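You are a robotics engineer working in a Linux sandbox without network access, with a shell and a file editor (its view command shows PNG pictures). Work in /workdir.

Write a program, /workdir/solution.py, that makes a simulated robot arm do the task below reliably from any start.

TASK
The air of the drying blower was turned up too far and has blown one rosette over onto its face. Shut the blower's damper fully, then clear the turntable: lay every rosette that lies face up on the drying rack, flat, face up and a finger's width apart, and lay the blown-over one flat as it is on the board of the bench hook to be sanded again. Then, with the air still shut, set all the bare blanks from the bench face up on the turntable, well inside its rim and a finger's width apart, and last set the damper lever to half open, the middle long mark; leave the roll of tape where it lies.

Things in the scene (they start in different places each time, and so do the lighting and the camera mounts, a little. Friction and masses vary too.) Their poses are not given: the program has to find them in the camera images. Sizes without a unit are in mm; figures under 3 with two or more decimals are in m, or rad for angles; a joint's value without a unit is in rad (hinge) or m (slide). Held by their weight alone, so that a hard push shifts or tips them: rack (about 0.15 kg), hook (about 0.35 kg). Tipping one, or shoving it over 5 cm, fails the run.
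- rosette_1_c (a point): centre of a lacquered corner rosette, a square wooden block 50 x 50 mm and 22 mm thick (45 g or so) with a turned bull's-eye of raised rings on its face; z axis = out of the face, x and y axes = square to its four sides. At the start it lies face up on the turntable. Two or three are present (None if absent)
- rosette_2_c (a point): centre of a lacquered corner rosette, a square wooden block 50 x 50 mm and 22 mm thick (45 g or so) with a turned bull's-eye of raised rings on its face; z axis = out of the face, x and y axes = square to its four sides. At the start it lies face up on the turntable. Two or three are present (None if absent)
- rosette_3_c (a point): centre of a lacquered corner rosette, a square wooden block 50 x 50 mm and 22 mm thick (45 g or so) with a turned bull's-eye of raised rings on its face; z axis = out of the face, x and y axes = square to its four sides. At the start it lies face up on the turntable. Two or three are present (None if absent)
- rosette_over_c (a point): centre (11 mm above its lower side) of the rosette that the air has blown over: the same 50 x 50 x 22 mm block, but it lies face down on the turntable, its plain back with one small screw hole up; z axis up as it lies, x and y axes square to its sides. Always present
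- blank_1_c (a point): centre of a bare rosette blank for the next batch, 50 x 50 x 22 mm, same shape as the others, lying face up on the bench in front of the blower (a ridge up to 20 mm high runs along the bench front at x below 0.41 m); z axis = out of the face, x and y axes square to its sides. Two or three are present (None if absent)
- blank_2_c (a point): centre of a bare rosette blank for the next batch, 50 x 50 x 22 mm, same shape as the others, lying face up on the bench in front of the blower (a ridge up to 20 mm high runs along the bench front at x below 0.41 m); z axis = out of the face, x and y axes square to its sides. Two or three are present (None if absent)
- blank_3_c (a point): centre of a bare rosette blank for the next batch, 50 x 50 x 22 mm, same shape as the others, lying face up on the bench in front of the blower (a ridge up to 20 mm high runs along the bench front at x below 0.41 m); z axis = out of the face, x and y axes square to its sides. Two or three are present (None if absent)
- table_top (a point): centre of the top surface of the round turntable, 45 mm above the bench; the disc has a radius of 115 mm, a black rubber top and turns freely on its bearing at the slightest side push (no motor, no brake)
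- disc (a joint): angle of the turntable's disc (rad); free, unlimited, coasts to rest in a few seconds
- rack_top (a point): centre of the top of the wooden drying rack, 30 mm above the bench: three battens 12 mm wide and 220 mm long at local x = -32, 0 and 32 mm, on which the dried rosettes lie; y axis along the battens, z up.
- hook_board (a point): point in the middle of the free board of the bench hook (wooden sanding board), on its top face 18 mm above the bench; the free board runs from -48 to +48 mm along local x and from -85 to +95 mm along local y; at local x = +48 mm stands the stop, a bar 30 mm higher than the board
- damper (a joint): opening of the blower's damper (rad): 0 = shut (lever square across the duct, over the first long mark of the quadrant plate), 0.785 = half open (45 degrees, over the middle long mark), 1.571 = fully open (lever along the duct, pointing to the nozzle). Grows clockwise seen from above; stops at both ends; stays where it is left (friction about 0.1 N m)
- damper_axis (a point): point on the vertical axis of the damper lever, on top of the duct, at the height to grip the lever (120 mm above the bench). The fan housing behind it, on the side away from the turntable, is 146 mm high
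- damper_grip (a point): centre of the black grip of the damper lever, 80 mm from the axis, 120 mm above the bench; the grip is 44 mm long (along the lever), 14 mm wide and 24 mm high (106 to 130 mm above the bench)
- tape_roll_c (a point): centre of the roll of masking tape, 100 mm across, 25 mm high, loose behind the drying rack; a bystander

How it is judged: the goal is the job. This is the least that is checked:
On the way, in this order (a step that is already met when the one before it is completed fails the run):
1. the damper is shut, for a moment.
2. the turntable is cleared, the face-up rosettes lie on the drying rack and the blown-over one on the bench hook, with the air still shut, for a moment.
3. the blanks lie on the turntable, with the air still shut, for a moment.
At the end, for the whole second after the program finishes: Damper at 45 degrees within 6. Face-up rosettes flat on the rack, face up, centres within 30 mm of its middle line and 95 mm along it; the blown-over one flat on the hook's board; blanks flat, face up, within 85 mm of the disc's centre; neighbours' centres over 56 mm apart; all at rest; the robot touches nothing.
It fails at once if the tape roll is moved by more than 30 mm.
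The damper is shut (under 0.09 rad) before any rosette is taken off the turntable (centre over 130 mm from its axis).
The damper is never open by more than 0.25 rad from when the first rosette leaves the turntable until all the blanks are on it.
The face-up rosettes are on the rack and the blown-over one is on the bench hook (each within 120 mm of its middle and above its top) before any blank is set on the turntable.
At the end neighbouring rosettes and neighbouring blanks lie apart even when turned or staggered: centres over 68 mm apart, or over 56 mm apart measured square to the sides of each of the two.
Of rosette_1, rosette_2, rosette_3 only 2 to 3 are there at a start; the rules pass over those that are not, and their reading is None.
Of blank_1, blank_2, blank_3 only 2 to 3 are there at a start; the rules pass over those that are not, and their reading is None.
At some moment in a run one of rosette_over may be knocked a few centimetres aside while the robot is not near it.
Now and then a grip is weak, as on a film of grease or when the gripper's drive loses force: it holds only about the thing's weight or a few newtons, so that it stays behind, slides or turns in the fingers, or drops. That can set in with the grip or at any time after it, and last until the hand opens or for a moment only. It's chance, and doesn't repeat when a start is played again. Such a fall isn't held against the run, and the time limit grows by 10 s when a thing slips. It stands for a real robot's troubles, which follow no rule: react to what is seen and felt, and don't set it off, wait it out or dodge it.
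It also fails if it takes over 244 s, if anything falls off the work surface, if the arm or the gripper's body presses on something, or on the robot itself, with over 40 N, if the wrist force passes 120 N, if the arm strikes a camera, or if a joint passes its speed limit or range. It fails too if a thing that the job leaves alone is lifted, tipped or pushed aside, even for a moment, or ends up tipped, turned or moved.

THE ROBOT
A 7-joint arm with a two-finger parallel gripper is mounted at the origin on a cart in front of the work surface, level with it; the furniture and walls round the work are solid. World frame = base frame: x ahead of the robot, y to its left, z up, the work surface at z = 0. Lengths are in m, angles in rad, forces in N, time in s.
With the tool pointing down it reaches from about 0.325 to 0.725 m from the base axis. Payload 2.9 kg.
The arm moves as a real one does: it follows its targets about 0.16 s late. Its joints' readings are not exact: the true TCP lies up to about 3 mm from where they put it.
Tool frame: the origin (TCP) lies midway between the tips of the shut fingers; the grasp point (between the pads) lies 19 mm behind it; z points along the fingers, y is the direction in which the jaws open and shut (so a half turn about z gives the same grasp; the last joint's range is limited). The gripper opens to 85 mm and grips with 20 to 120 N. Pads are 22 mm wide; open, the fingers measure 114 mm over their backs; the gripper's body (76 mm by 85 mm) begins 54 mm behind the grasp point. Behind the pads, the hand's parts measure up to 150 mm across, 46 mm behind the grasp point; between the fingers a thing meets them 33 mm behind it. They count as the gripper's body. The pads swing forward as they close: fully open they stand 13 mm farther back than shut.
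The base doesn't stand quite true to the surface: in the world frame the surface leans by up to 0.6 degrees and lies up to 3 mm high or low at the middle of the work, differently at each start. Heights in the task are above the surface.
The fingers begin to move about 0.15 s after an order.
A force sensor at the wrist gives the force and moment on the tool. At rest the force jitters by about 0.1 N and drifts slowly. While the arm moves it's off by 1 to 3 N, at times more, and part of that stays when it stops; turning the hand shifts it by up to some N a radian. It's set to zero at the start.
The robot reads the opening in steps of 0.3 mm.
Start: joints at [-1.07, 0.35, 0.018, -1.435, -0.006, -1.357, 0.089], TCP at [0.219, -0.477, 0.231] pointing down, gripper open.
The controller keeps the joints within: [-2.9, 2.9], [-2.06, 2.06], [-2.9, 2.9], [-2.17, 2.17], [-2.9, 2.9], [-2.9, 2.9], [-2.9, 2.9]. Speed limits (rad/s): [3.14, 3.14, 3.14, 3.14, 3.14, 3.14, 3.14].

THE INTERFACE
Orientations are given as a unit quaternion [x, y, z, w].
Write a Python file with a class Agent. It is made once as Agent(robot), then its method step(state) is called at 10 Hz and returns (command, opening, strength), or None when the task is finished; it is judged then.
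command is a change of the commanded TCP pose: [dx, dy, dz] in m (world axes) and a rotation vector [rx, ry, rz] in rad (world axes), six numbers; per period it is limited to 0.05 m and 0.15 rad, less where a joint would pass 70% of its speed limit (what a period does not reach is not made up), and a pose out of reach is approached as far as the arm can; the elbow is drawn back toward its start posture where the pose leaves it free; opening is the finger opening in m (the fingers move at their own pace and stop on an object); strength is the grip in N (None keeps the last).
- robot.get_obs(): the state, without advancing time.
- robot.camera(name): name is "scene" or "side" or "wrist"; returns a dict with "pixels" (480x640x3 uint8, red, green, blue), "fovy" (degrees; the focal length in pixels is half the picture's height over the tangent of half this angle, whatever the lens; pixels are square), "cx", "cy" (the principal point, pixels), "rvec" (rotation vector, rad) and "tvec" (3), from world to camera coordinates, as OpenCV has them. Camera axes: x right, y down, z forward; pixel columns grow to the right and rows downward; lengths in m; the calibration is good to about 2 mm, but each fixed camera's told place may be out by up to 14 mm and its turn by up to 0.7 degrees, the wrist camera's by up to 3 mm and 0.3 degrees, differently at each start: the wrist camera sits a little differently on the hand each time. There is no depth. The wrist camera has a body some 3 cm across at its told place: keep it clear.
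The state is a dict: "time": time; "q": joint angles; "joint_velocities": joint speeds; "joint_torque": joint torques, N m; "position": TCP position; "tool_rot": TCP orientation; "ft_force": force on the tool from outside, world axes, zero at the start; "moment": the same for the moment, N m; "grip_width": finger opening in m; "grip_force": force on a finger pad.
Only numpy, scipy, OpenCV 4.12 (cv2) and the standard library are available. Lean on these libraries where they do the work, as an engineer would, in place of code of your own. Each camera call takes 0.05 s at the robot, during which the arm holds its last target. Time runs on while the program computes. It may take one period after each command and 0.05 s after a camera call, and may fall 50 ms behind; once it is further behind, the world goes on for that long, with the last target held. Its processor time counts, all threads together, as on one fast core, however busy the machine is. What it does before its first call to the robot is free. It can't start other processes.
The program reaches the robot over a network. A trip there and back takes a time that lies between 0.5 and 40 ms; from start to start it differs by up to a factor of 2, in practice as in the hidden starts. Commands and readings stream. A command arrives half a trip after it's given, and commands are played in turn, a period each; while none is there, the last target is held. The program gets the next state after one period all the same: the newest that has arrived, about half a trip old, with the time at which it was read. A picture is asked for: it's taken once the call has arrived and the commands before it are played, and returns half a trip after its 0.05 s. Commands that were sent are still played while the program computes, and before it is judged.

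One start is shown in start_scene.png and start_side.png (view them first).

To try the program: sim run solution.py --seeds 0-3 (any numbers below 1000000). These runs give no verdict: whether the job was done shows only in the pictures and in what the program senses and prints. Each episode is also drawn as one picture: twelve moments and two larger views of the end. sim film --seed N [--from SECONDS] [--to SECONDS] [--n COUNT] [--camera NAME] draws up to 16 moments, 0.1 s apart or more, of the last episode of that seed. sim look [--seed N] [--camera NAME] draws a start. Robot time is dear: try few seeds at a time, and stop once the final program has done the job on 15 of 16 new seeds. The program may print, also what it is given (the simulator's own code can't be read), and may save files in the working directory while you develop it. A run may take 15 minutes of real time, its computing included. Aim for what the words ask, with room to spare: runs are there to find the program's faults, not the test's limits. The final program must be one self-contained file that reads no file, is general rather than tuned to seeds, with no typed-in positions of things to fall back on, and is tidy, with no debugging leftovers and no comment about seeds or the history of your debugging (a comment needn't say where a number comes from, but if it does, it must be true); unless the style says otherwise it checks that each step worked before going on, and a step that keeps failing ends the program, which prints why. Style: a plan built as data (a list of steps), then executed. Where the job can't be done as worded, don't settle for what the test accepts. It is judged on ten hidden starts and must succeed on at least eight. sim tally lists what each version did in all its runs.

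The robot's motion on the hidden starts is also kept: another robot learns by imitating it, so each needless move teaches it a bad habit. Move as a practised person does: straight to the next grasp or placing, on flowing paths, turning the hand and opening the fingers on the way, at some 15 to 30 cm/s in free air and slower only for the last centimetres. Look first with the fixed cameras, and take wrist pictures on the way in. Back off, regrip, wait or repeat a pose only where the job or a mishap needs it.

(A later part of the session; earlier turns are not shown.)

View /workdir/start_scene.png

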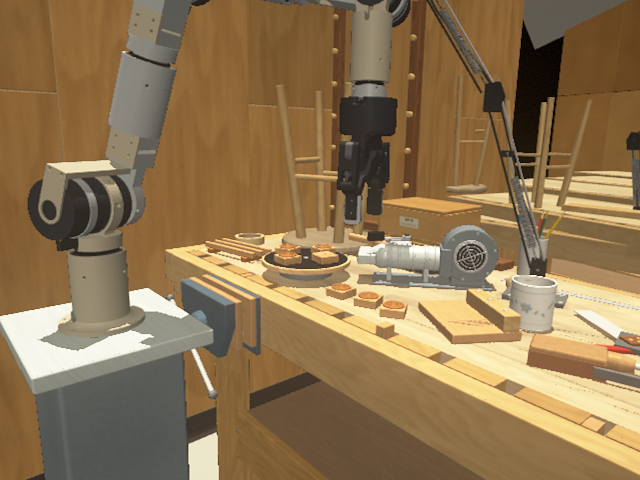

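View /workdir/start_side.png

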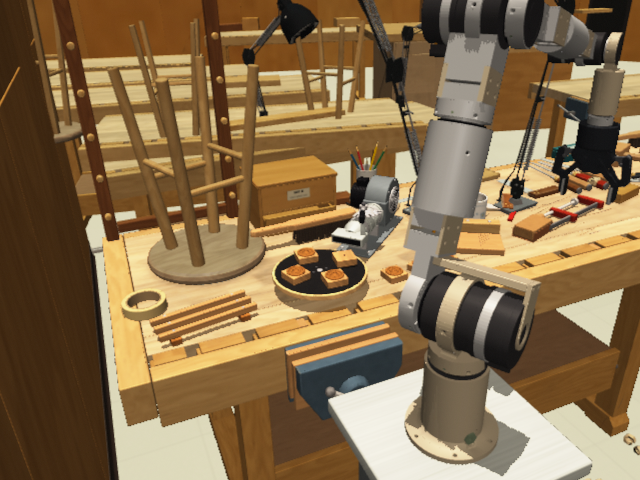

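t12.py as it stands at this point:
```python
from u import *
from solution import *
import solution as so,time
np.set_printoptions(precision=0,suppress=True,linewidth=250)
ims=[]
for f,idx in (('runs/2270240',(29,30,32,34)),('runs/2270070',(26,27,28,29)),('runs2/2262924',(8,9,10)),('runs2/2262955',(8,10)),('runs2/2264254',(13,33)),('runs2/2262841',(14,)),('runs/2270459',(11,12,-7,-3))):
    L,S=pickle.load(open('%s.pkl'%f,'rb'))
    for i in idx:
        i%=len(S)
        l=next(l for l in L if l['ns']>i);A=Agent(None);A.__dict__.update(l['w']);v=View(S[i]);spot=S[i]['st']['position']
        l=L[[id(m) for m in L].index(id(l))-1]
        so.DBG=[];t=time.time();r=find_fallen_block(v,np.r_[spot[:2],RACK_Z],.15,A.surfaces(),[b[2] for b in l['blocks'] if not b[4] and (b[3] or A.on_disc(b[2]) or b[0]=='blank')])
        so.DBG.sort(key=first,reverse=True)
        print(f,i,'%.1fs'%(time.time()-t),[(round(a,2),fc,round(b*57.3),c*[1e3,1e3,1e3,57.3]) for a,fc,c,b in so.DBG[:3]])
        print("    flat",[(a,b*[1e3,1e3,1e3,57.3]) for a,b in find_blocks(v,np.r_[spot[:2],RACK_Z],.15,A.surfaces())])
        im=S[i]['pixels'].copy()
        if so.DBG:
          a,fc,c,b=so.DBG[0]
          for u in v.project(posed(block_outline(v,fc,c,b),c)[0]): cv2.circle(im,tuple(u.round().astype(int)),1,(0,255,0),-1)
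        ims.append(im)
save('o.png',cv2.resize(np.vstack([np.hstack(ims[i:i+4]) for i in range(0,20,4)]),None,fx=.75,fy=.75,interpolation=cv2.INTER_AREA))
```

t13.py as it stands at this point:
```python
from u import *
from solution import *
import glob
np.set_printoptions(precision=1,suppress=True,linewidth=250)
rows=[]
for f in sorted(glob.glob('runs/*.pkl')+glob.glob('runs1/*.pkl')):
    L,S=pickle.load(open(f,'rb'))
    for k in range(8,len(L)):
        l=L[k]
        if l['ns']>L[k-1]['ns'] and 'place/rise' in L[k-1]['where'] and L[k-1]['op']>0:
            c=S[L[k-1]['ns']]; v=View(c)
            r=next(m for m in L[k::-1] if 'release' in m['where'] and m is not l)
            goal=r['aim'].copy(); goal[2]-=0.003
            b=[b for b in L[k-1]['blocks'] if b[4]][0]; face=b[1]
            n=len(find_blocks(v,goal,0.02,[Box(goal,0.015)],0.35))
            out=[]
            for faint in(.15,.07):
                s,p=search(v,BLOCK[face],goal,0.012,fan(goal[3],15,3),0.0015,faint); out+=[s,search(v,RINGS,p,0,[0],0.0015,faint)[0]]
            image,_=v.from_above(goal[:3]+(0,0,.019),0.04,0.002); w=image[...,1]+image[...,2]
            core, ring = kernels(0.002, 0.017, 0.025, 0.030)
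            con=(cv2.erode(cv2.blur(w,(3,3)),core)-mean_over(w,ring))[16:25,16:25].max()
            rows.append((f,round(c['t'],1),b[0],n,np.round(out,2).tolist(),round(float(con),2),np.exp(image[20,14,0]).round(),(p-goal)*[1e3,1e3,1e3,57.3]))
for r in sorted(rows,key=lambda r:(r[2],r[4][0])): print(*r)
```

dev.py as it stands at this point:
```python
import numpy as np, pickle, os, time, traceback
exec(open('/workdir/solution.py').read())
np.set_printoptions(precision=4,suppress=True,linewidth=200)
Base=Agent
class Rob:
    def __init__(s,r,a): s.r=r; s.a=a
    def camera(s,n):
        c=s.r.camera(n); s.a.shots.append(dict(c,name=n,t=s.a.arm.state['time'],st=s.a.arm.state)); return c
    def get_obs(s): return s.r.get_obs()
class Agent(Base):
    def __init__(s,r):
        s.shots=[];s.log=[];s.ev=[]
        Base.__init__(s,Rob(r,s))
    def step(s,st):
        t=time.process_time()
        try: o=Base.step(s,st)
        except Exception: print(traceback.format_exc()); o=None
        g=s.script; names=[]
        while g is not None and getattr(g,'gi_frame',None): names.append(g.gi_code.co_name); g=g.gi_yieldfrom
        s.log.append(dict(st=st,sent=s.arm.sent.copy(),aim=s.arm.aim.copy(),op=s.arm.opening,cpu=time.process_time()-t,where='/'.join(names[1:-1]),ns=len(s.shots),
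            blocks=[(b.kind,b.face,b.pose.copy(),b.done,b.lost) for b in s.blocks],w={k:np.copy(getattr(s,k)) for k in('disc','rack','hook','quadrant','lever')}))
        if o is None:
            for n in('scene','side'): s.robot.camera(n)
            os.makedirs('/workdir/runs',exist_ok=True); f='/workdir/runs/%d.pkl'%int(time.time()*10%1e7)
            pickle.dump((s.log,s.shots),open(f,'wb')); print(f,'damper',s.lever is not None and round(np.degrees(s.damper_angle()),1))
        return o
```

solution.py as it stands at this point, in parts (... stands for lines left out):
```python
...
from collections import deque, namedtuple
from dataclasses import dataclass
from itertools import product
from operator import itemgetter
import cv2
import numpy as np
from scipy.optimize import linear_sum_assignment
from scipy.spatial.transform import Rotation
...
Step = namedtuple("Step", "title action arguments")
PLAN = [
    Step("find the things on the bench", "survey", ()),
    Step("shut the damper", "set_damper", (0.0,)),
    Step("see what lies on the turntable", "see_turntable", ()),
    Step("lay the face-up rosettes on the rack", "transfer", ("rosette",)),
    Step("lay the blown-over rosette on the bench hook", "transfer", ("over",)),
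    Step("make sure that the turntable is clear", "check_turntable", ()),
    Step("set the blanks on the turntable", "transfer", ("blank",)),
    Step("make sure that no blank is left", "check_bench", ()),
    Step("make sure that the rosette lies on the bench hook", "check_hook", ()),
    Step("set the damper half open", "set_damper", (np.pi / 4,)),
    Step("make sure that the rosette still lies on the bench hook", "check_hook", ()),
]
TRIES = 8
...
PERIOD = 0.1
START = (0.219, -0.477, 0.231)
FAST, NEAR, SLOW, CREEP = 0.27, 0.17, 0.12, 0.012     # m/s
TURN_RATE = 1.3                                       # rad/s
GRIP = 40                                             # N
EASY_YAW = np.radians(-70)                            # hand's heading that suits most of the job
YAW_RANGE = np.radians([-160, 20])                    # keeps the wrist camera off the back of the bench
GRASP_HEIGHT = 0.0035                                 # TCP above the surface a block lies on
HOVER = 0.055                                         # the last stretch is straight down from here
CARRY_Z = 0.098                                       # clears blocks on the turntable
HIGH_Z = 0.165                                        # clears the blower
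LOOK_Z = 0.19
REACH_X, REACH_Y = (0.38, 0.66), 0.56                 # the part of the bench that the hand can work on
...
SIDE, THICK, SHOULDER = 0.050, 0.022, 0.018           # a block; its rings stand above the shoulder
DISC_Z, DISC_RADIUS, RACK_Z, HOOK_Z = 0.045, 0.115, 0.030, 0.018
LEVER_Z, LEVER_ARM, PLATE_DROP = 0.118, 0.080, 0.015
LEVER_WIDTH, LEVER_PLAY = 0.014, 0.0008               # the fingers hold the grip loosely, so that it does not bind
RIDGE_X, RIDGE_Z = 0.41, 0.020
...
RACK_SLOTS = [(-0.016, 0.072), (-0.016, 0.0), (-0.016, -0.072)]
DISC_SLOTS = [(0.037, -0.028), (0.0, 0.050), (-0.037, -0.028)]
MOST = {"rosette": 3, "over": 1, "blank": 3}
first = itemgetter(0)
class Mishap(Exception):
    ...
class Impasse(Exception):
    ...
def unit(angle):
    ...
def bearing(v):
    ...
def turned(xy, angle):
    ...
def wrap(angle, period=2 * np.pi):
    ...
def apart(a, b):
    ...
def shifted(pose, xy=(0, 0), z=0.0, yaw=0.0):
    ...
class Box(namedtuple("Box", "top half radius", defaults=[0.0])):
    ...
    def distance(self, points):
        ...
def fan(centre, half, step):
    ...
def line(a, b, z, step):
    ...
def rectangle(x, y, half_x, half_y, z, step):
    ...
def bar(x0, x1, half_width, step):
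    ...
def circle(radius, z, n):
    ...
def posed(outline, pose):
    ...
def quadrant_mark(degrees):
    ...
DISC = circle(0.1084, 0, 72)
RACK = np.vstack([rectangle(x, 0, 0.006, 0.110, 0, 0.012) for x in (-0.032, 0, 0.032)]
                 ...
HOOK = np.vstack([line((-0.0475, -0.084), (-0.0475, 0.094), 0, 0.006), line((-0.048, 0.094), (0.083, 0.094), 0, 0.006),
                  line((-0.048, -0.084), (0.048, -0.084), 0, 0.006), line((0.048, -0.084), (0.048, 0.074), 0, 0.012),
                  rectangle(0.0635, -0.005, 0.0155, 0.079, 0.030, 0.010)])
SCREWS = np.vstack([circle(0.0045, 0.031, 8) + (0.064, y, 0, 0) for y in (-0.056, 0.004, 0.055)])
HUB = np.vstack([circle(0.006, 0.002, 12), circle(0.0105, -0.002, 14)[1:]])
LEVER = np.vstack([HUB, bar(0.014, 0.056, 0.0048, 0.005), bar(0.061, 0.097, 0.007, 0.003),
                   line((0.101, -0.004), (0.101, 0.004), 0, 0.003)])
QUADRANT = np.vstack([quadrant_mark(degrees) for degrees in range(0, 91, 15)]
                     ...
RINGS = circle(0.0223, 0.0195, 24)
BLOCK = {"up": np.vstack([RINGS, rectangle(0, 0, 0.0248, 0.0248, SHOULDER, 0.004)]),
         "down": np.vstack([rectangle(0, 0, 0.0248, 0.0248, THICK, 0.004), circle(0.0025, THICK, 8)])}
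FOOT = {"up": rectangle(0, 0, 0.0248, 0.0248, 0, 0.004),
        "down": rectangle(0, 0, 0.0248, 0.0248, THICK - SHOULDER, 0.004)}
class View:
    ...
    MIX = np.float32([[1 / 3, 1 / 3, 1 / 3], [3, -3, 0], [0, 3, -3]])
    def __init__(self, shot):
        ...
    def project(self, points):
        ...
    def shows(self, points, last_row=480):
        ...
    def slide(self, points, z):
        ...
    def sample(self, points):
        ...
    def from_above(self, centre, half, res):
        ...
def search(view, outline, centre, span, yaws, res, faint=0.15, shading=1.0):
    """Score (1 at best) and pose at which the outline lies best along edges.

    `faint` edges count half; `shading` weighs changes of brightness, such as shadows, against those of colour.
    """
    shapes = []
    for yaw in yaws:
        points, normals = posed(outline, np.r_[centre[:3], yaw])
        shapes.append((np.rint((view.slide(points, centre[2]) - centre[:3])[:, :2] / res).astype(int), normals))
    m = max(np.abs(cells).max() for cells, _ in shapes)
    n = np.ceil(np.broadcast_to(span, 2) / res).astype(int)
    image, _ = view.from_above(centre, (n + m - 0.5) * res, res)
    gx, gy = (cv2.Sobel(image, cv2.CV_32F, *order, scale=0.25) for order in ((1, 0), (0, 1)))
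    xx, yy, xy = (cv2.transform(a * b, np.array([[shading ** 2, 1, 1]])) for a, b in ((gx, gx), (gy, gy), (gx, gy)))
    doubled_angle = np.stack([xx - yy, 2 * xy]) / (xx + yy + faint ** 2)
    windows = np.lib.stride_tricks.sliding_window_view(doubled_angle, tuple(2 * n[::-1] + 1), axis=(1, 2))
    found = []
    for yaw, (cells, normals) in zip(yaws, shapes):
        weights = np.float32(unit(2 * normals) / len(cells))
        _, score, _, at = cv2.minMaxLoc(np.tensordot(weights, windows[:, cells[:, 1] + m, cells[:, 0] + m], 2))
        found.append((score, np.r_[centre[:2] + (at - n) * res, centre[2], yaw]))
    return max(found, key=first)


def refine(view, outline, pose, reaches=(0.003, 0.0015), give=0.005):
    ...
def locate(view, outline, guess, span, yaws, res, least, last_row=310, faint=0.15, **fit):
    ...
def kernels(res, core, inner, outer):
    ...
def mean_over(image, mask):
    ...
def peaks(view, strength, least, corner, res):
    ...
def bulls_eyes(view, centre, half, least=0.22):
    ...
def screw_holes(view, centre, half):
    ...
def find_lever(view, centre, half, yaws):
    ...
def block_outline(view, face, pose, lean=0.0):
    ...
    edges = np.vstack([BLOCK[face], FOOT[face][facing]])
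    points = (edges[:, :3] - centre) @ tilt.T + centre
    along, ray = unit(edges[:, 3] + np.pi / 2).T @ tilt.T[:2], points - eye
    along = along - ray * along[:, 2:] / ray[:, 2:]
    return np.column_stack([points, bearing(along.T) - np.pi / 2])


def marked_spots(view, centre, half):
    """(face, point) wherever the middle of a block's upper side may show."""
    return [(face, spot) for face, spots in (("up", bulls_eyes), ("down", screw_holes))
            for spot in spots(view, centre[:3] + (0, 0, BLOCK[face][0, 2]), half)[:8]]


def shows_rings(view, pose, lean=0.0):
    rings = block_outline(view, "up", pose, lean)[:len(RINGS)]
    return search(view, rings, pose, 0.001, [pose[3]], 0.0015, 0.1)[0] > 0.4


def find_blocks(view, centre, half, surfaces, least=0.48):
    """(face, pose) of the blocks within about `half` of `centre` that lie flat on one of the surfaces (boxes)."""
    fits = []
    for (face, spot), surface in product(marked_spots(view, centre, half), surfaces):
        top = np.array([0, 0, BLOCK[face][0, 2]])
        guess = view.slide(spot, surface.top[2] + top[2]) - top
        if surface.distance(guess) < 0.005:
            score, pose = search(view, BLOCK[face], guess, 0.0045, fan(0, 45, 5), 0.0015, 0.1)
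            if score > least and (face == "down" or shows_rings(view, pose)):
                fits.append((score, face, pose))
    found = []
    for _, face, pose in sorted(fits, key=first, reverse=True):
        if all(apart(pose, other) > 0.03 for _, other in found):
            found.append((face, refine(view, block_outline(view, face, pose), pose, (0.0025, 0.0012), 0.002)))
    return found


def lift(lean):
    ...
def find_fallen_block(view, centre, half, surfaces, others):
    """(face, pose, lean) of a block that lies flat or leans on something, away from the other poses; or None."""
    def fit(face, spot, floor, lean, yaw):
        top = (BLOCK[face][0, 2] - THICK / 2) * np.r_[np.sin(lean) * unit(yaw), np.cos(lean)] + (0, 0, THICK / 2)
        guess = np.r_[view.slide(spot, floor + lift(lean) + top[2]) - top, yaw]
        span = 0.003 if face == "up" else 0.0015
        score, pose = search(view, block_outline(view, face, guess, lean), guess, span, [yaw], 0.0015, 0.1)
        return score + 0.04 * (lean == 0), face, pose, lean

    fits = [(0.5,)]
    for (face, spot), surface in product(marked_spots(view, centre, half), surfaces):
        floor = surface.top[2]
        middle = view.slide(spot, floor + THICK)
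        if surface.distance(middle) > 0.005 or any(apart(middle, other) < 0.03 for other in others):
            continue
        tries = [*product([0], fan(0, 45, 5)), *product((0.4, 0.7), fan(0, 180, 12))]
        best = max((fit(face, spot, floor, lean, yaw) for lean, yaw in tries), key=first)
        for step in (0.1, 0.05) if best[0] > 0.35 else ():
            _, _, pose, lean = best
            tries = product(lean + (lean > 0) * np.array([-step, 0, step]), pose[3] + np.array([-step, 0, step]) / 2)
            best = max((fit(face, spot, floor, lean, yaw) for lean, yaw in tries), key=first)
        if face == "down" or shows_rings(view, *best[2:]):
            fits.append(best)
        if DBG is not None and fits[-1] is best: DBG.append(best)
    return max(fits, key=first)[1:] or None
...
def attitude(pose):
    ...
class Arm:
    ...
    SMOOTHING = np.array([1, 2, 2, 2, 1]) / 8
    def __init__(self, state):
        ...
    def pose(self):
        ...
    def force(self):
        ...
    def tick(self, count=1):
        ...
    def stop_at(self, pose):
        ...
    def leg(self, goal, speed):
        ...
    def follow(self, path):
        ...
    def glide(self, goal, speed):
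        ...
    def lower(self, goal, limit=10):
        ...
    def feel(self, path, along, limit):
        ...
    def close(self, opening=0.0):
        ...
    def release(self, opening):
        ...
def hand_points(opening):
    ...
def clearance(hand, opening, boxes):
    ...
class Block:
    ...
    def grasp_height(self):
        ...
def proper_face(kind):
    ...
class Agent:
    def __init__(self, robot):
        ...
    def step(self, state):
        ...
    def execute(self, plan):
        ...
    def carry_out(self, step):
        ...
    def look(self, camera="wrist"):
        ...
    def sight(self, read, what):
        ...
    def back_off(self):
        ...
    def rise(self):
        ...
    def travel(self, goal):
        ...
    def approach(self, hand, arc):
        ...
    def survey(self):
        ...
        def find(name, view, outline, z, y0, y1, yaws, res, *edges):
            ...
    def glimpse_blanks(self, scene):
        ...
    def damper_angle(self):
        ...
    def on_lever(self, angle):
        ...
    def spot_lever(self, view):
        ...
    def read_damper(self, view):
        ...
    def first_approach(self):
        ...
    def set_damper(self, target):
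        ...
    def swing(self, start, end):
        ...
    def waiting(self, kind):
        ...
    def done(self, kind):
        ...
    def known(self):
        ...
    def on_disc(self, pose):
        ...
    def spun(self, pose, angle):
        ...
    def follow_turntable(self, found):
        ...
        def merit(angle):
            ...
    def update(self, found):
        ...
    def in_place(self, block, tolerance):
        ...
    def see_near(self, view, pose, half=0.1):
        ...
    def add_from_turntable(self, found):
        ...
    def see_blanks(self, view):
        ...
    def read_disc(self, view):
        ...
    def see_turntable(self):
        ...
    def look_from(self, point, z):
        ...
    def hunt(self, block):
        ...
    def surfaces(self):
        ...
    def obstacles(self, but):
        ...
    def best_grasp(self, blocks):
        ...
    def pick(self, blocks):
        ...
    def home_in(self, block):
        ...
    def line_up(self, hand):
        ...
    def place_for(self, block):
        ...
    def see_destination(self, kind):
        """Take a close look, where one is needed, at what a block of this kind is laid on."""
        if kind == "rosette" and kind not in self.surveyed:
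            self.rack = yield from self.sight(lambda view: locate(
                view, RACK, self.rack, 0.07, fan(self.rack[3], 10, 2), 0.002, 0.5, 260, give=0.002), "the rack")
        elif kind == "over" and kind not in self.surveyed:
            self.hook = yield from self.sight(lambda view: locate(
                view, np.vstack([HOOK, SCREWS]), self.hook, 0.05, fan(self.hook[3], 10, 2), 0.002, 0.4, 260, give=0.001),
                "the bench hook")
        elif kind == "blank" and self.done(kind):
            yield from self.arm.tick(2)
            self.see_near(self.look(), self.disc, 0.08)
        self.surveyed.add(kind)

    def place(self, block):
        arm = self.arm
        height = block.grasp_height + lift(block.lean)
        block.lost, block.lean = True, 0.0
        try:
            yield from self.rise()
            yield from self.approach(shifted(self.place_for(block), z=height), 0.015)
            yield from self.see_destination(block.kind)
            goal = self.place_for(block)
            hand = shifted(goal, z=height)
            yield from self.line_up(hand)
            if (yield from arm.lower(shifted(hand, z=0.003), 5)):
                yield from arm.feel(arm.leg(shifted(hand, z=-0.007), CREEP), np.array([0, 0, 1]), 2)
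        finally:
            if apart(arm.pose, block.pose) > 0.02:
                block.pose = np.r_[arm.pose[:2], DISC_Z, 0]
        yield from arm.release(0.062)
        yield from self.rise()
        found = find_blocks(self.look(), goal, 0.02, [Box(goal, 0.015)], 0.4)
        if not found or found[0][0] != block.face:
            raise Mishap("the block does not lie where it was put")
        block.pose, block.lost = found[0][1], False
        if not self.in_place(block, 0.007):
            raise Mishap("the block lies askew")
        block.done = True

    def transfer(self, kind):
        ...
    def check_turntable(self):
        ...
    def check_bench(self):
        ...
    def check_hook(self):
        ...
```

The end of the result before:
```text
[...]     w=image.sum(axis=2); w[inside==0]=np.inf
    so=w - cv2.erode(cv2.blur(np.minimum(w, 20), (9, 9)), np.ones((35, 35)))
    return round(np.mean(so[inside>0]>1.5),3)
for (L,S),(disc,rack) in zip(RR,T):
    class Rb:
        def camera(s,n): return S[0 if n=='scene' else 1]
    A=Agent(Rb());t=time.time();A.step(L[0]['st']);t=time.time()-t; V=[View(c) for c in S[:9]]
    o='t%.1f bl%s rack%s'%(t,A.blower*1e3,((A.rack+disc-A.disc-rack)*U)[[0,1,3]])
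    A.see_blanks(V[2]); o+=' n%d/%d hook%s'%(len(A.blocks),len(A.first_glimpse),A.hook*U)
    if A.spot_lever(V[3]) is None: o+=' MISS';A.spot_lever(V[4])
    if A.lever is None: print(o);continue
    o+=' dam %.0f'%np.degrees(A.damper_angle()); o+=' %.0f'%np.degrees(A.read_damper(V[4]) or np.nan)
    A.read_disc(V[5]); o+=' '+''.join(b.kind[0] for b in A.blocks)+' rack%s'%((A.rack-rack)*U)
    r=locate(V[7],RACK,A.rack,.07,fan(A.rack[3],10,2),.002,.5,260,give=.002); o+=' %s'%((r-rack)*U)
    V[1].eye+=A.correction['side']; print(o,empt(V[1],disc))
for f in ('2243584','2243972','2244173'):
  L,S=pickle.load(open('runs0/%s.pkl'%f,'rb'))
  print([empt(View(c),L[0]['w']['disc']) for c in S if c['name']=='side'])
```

```bash
cd /workdir && cat > p.py <<'E'
exec(open('ed.py').read())
between("def marked_spots(","def shows_rings(",'''def marked_spots(view, centre, half, surfaces):
    """(face, point, floor) wherever the middle of a block's upper side may show, with the height it would lie at."""
    for face, spots in (("up", bulls_eyes), ("down", screw_holes)):
        top = BLOCK[face][0, 2]
        for spot in spots(view, centre[:3] + (0, 0, top), half)[:8]:
            for surface in sorted(surfaces, key=lambda box: -box.top[2]):
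                outside = surface.distance(view.slide(spot, surface.top[2] + top))
                if outside < 0.005:
                    yield face, spot, surface.top[2]
                if outside < -0.012:
                    break


''')
between("    for (face, spot), surface in product(marked_spots(view, centre, half), surfaces):\n        top","    found = []\n    for _, face",'''    for face, spot, floor in marked_spots(view, centre, half, surfaces):
        top = np.array([0, 0, BLOCK[face][0, 2]])
        score, pose = search(view, BLOCK[face], view.slide(spot, floor + top[2]) - top, 0.0045, fan(0, 45, 5), 0.0015, 0.1)
        if score > least and (face == "down" or shows_rings(view, pose)):
            fits.append((score, face, pose))
''')
between("    for (face, spot), surface in product(","        tries = [*product",'''    for face, spot, floor in marked_spots(view, centre, half, surfaces):
        if any(apart(view.slide(spot, other[2] + THICK), other) < 0.03 for other in others):
            continue
''')
rep("[Box(goal, 0.015)], 0.4)","[Box(goal, 0.015)], 0.42)")
done()
E
python3 p.py; python3 t12.py | cut -c1-170; python3 t13.py | awk '$4==0'; python3 e6.py
sed -i '/DBG/d' solution.py; sed -n '/^def find_fallen/,/^# Moving/p' solution.py
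```

```text
runs/2270240 29 0.7s [(np.float64(0.71), 'down', 26, array([ 486., -404.,    6.,  136.]))]
    flat []
runs/2270240 30 0.7s [(np.float64(0.78), 'down', 26, array([ 487., -402.,    6.,  136.]))]
    flat [('down', array([ 485., -403.,   -3.,  -45.]))]
runs/2270240 32 0.6s [(np.float64(0.77), 'down', 26, array([ 487., -404.,    6.,  136.]))]
    flat []
runs/2270240 34 0.8s [(np.float64(0.63), 'down', 0, array([ 481., -400.,   -3.,   43.])), (0.28, 'down', 0, array([ 385., -383.,   -3.,    0.])), (0.1, 'down', 0, array([
    flat [('down', array([ 485., -404.,   -2.,  -44.]))]
runs/2270070 26 0.6s [(np.float64(0.81), 'down', 23, array([ 516., -363.,    4.,  140.]))]
    flat []
runs/2270070 27 0.5s [(np.float64(0.73), 'down', 26, array([ 516., -362.,    5.,  140.]))]
    flat []
runs/2270070 28 0.6s [(np.float64(0.74), 'down', 26, array([ 515., -363.,    5.,  140.]))]
    flat []
runs/2270070 29 0.6s [(np.float64(0.78), 'down', 26, array([ 516., -363.,    5.,  140.]))]
    flat [('down', array([ 514., -362.,   -3.,  -43.]))]
runs2/2262924 8 0.7s [(0.23, 'down', 40, array([ 426.,  359.,   42., -120.])), (0.19, 'down', 23, array([ 414.,  377.,    7., -120.]))]
    flat []
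runs2/2262924 9 0.4s []
    flat []
runs2/2262924 10 0.7s [(0.25, 'down', 40, array([ 424.,  354.,   42., -108.])), (0.25, 'down', 40, array([ 415.,  376.,   12., -108.])), (0.15, 'down', 40, array([510., 2
    flat [('down', array([546.,  84.,  44., -18.]))]
runs2/2262955 8 0.6s [(0.29, 'up', 40, array([545., 378.,   8.,  48.])), (0.28, 'down', 23, array([ 429.,  345.,   34., -108.])), (0.14, 'down', 40, array([444., 210.,  3
    flat []
runs2/2262955 10 0.7s [(0.28, 'down', 40, array([444., 196.,   8.,  96.])), (0.18, 'down', 23, array([507., 223.,   4.,  24.])), (0.17, 'down', 40, array([ 448.,  208.,  
    flat [('up', array([590.,  75.,  39., -39.]))]
runs2/2264254 13 0.7s [(np.float64(0.8), 'up', 0, array([479., 276.,  26.,   5.])), (0.27, 'up', 40, array([372., 217.,   9., 120.])), (0.23, 'down', 40, array([506., 362
    flat [('up', array([451., 395.,  26.,   6.])), ('up', array([478., 276.,  27.,   5.]))]
runs2/2264254 33 0.4s [(np.float64(0.99), 'down', 0, array([ 573., -197.,   -4.,  -20.]))]
    flat [('down', array([ 573., -198.,   -5.,  -20.])), ('up', array([ 474., -161.,   -4.,  -16.]))]
runs2/2262841 14 0.8s [(np.float64(0.84), 'down', 0, array([448., 206.,   2.,  24.])), (0.24, 'down', 0, array([474., 213.,   2.,  10.])), (0.18, 'down', 0, array([478., 
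    flat [('down', array([496.,  81.,  46.,  -4.])), ('down', array([448., 206.,   2.,  23.]))]
runs/2270459 11 0.6s [(np.float64(0.75), 'up', 0, array([447., 395.,  28.,   4.])), (0.1, 'down', 0, array([513., 256.,  -2., -25.])), (0.09, 'down', 0, array([508., 265.
    flat [('up', array([447., 394.,  29.,   4.]))]
runs/2270459 12 0.5s [(np.float64(0.8), 'up', 0, array([445., 395.,  28.,   2.]))]
    flat [('up', array([446., 396.,  27.,   4.]))]
runs/2270459 43 0.3s [(np.float64(0.45), 'up', 29, array([ 437.,   99.,   53., -180.]))]
    flat [('up', array([523., -52.,  44.,  13.])), ('down', array([472., -12.,  44.,  21.]))]
runs/2270459 47 0.4s [(np.float64(0.48), 'up', 0, array([468., 157.,  26.,   4.]))]
    flat []
runs1/2252747.pkl 41.1 over 0 [0.27, 0.02, 0.34, 0.11] -0.02 127.0 [ 1.5 10.5  0.  -3. ]
runs1/2252747.pkl 46.8 over 0 [0.27, 0.07, 0.36, 0.13] 0.15 108.0 [-1.5  7.5  0.  -3. ]
runs1/2252747.pkl 35.5 over 0 [0.3, 0.13, 0.4, 0.14] 0.21 94.0 [-1.5 12.   0.   0. ]
runs1/2254787.pkl 42.6 over 0 [0.31, 0.03, 0.38, 0.05] -0.1 89.0 [-12.   0.   0.   0.]
runs1/2252747.pkl 29.8 over 0 [0.37, 0.05, 0.44, 0.03] -0.02 79.0 [ 3.  10.5  0.   0. ]
t0.4 bl[ 613. -161.] rack[-32. -11.   1.] n3/3 hook[ 529. -453.   18.  -30.] dam 83 82 bbbrror rack[ 7. -3.  4. -0.] [0. 1. 4. 0.] 0.553
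t0.4 bl[ 637. -161.] rack[-8.  3.  3.] n2/2 hook[ 535. -445.   19.  -36.] dam 56 62 bbrrro rack[-8.  3.  3.  3.] [ 0.  3.  1. -0.] 0.597
t0.2 bl[ 605. -146.] rack[-31. -12.   2.] n2/2 hook[ 542. -454.   19.  -36.] dam 74 75 bborr rack[-31. -12.   6.   2.] [1. 1. 4. 0.] 0.506
t0.3 bl[ 579. -184.] rack[-1.  3.  1.] n3/3 hook[ 534. -443.   17.  -30.] dam 54 55 bbbrorr rack[ 5. -1.  1. -0.] [-0.  3.  0. -0.] 0.469
t0.3 bl[ 615. -163.] rack[4. 4. 1.] n3/3 hook[ 535. -436.   17.  -42.] dam 77 75 bbbrro rack[ 6.  3. -2. -0.] [-0.  3. -0. -0.] 0.42
t0.2 bl[ 601. -156.] rack[2. 4. 0.] n2/2 hook[ 548. -436.   18.  -36.] dam 59 61 bbrro rack[ 4. -0.  4. -0.] [ 0.  1.  1. -0.] 0.445
t0.2 bl[ 577. -166.] rack[-25.  -7.  -2.] n2/2 hook[ 525. -445.   17.  -36.] dam 70 69 bbrror rack[ 7. -3.  2. -0.] [ 0.  0.  3. -0.] 0.57
t0.2 bl[ 591. -153.] rack[-6.  7.  0.] n3/3 hook[ 525. -433.   18.  -24.] dam 83 81 bbbrro rack[ 4.  1. -0.  0.] [-1.  7. -1. -0.] 0.473
t0.2 bl[ 603. -160.] rack[-3.  5.  0.] n3/3 hook[ 544. -431.   18.  -42.] dam 83 80 bbbrrro rack[-3.  5.  5.  0.] [ 1.  0.  2. -0.] 0.646
t0.2 bl[ 614. -149.] rack[-1. -1.  2.] n3/3 hook[ 527. -442.   18.  -33.] dam 76 72 bbborrr rack[ 8. -3.  4. -0.] [ 0.  0.  2. -0.] 0.573
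t0.2 bl[ 598. -168.] rack[-34. -22.   1.] n2/2 hook[ 532. -430.   18.  -30.] dam 63 58 bbrro rack[ 2. -1.  3. -0.] [-1.  6.  0. -0.] 0.423
t0.2 bl[ 612. -178.] rack[-5.  4.  2.] n3/3 hook[ 526. -436.   18.  -36.] dam 69 69 bbbror rack[ 5. -0. -0. -0.] [-0.  4. -1.  0.] 0.507
t0.2 bl[ 595. -165.] rack[ 1. -5.  1.] n3/3 hook[ 527. -444.   18.  -33.] dam 81 77 bbbror rack[ 4.  1. -1. -0.] [-0.  2. -1. -0.] 0.493
t0.2 bl[ 587. -148.] rack[ 0.  0. -1.] n2/2 hook[ 543. -430.   16.  -30.] dam 69 69 bborrr rack[ 4. -1.  0.  0.] [-0.  3. -1. -0.] 0.489
t0.2 bl[ 595. -155.] rack[1. 7. 2.] n3/3 hook[ 534. -432.   17.  -36.] dam 76 78 bbbrro rack[1. 7. 1. 2.] [-0.  5.  1. -0.] 0.329
t0.2 bl[ 587. -172.] rack[-2.  2.  0.] n2/2 hook[ 525. -454.   18.  -42.] dam 65 60 bbrro rack[11. -6. -1. -1.] [-0.  4. -1.  0.] 0.37
[np.float64(0.212), np.float64(0.0), np.float64(0.0), np.float64(0.0), np.float64(0.0), np.float64(0.0), np.float64(0.0), np.float64(0.0)]
[np.float64(0.373), np.float64(0.003), np.float64(0.553)]
[np.float64(0.591), np.float64(0.168), np.float64(0.171), np.float64(0.0), np.float64(0.554)]
def find_fallen_block(view, centre, half, surfaces, others):
    """(face, pose, lean) of a block that lies flat or leans on something, away from the other poses; or None."""
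    def fit(face, spot, floor, lean, yaw):
        top = (BLOCK[face][0, 2] - THICK / 2) * np.r_[np.sin(lean) * unit(yaw), np.cos(lean)] + (0, 0, THICK / 2)
        guess = np.r_[view.slide(spot, floor + lift(lean) + top[2]) - top, yaw]
        span = 0.003 if face == "up" else 0.0015
        score, pose = search(view, block_outline(view, face, guess, lean), guess, span, [yaw], 0.0015, 0.1)
        return score + 0.04 * (lean == 0), face, pose, lean

    fits = [(0.5,)]
    for face, spot, floor in marked_spots(view, centre, half, surfaces):
        if any(apart(view.slide(spot, other[2] + THICK), other) < 0.03 for other in others):
            continue
        tries = [*product([0], fan(0, 45, 5)), *product((0.4, 0.7), fan(0, 180, 12))]
        best = max((fit(face, spot, floor, lean, yaw) for lean, yaw in tries), key=first)
        for step in (0.1, 0.05) if best[0] > 0.35 else ():
            _, _, pose, lean = best
            tries = product(lean + (lean > 0) * np.array([-step, 0, step]), pose[3] + np.array([-step, 0, step]) / 2)
            best = max((fit(face, spot, floor, lean, yaw) for lean, yaw in tries), key=first)
        if face == "down" or shows_rings(view, *best[2:]):
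            fits.append(best)
    return max(fits, key=first)[1:] or None


# ---------------------------------------------------------------------------------------------
# Moving.
```

```bash
cd /workdir && python3 - <<'E'
exec(open('ed.py').read())
rep("view, RACK, self.rack, 0.07, fan(self.rack[3], 10, 2)","view, RACK, self.rack, (0.05, 0.03), fan(self.rack[3], 10, 2)")
done()
E
mv runs runs3; sim run dev.py --seeds 100,101,103,108,109,110,111,112
```

```text
seed 100: ran (66.61 s, 0.28 s of it while the program computed)
  peaks (forces smoothed over 0.04 s; joint_speed as a share of its limit): {'wrist_N': 12.33, 'joint_speed': 0.51}
  printed:
    Done.
    /workdir/runs/2278113.pkl damper 43.8
seed 101: ran (75.05 s, 0.78 s of it while the program computed)
  peaks (forces smoothed over 0.04 s; joint_speed as a share of its limit): {'wrist_N': 14.93, 'joint_speed': 0.53}
  printed:
    Done.
    /workdir/runs/2277871.pkl damper 45.4
seed 103: ran (67.19 s, 0.57 s of it while the program computed)
  peaks (forces smoothed over 0.04 s; joint_speed as a share of its limit): {'wrist_N': 14.43, 'joint_speed': 0.48}
  printed:
    Done.
    /workdir/runs/2277652.pkl damper 44.6
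seed 108: ran (61.98 s, 0.5 s of it while the program computed)
  peaks (forces smoothed over 0.04 s; joint_speed as a share of its limit): {'wrist_N': 15.96, 'joint_speed': 0.51}
  printed:
    Done.
    /workdir/runs/2277518.pkl damper 44.6
seed 109: ran (53.08 s, 0.16 s of it while the program computed)
  peaks (forces smoothed over 0.04 s; joint_speed as a share of its limit): {'wrist_N': 12.56, 'joint_speed': 0.47}
  printed:
    Done.
    /workdir/runs/2278732.pkl damper 43.0
seed 110: ran (65.38 s, 1.07 s of it while the program computed)
  peaks (forces smoothed over 0.04 s; joint_speed as a share of its limit): {'wrist_N': 14.01, 'joint_speed': 0.52}
  printed:
    26.4 s, lay the blown-over rosette on the bench hook: the block slipped out of the fingers
    Done.
    /workdir/runs/2279321.pkl damper 44.6
seed 111: ran (68.51 s, 1.07 s of it while the program computed)
  peaks (forces smoothed over 0.04 s; joint_speed as a share of its limit): {'wrist_N': 14.13, 'joint_speed': 0.5}
  printed:
    20.7 s, lay the face-up rosettes on the rack: the block slipped out of the fingers
    Done.
    /workdir/runs/2279605.pkl damper 45.4
seed 112: ran (55.65 s, 0.12 s of it while the program computed)
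  peaks (forces smoothed over 0.04 s; joint_speed as a share of its limit): {'wrist_N': 12.02, 'joint_speed': 0.51}
  printed:
    Done.
    /workdir/runs/2279532.pkl damper 43.0
seed 100 drawn, picture: /workdir/pics/film_59_100.png
seed 101 drawn, picture: /workdir/pics/film_59_101.png
seed 103 drawn, picture: /workdir/pics/film_59_103.png
seed 108 drawn, picture: /workdir/pics/film_59_108.png
seed 109 drawn, picture: /workdir/pics/film_59_109.png
seed 110 drawn, picture: /workdir/pics/film_59_110.png
seed 111 drawn, picture: /workdir/pics/film_59_111.png
seed 112 drawn, picture: /workdir/pics/film_59_112.png
8 run
```

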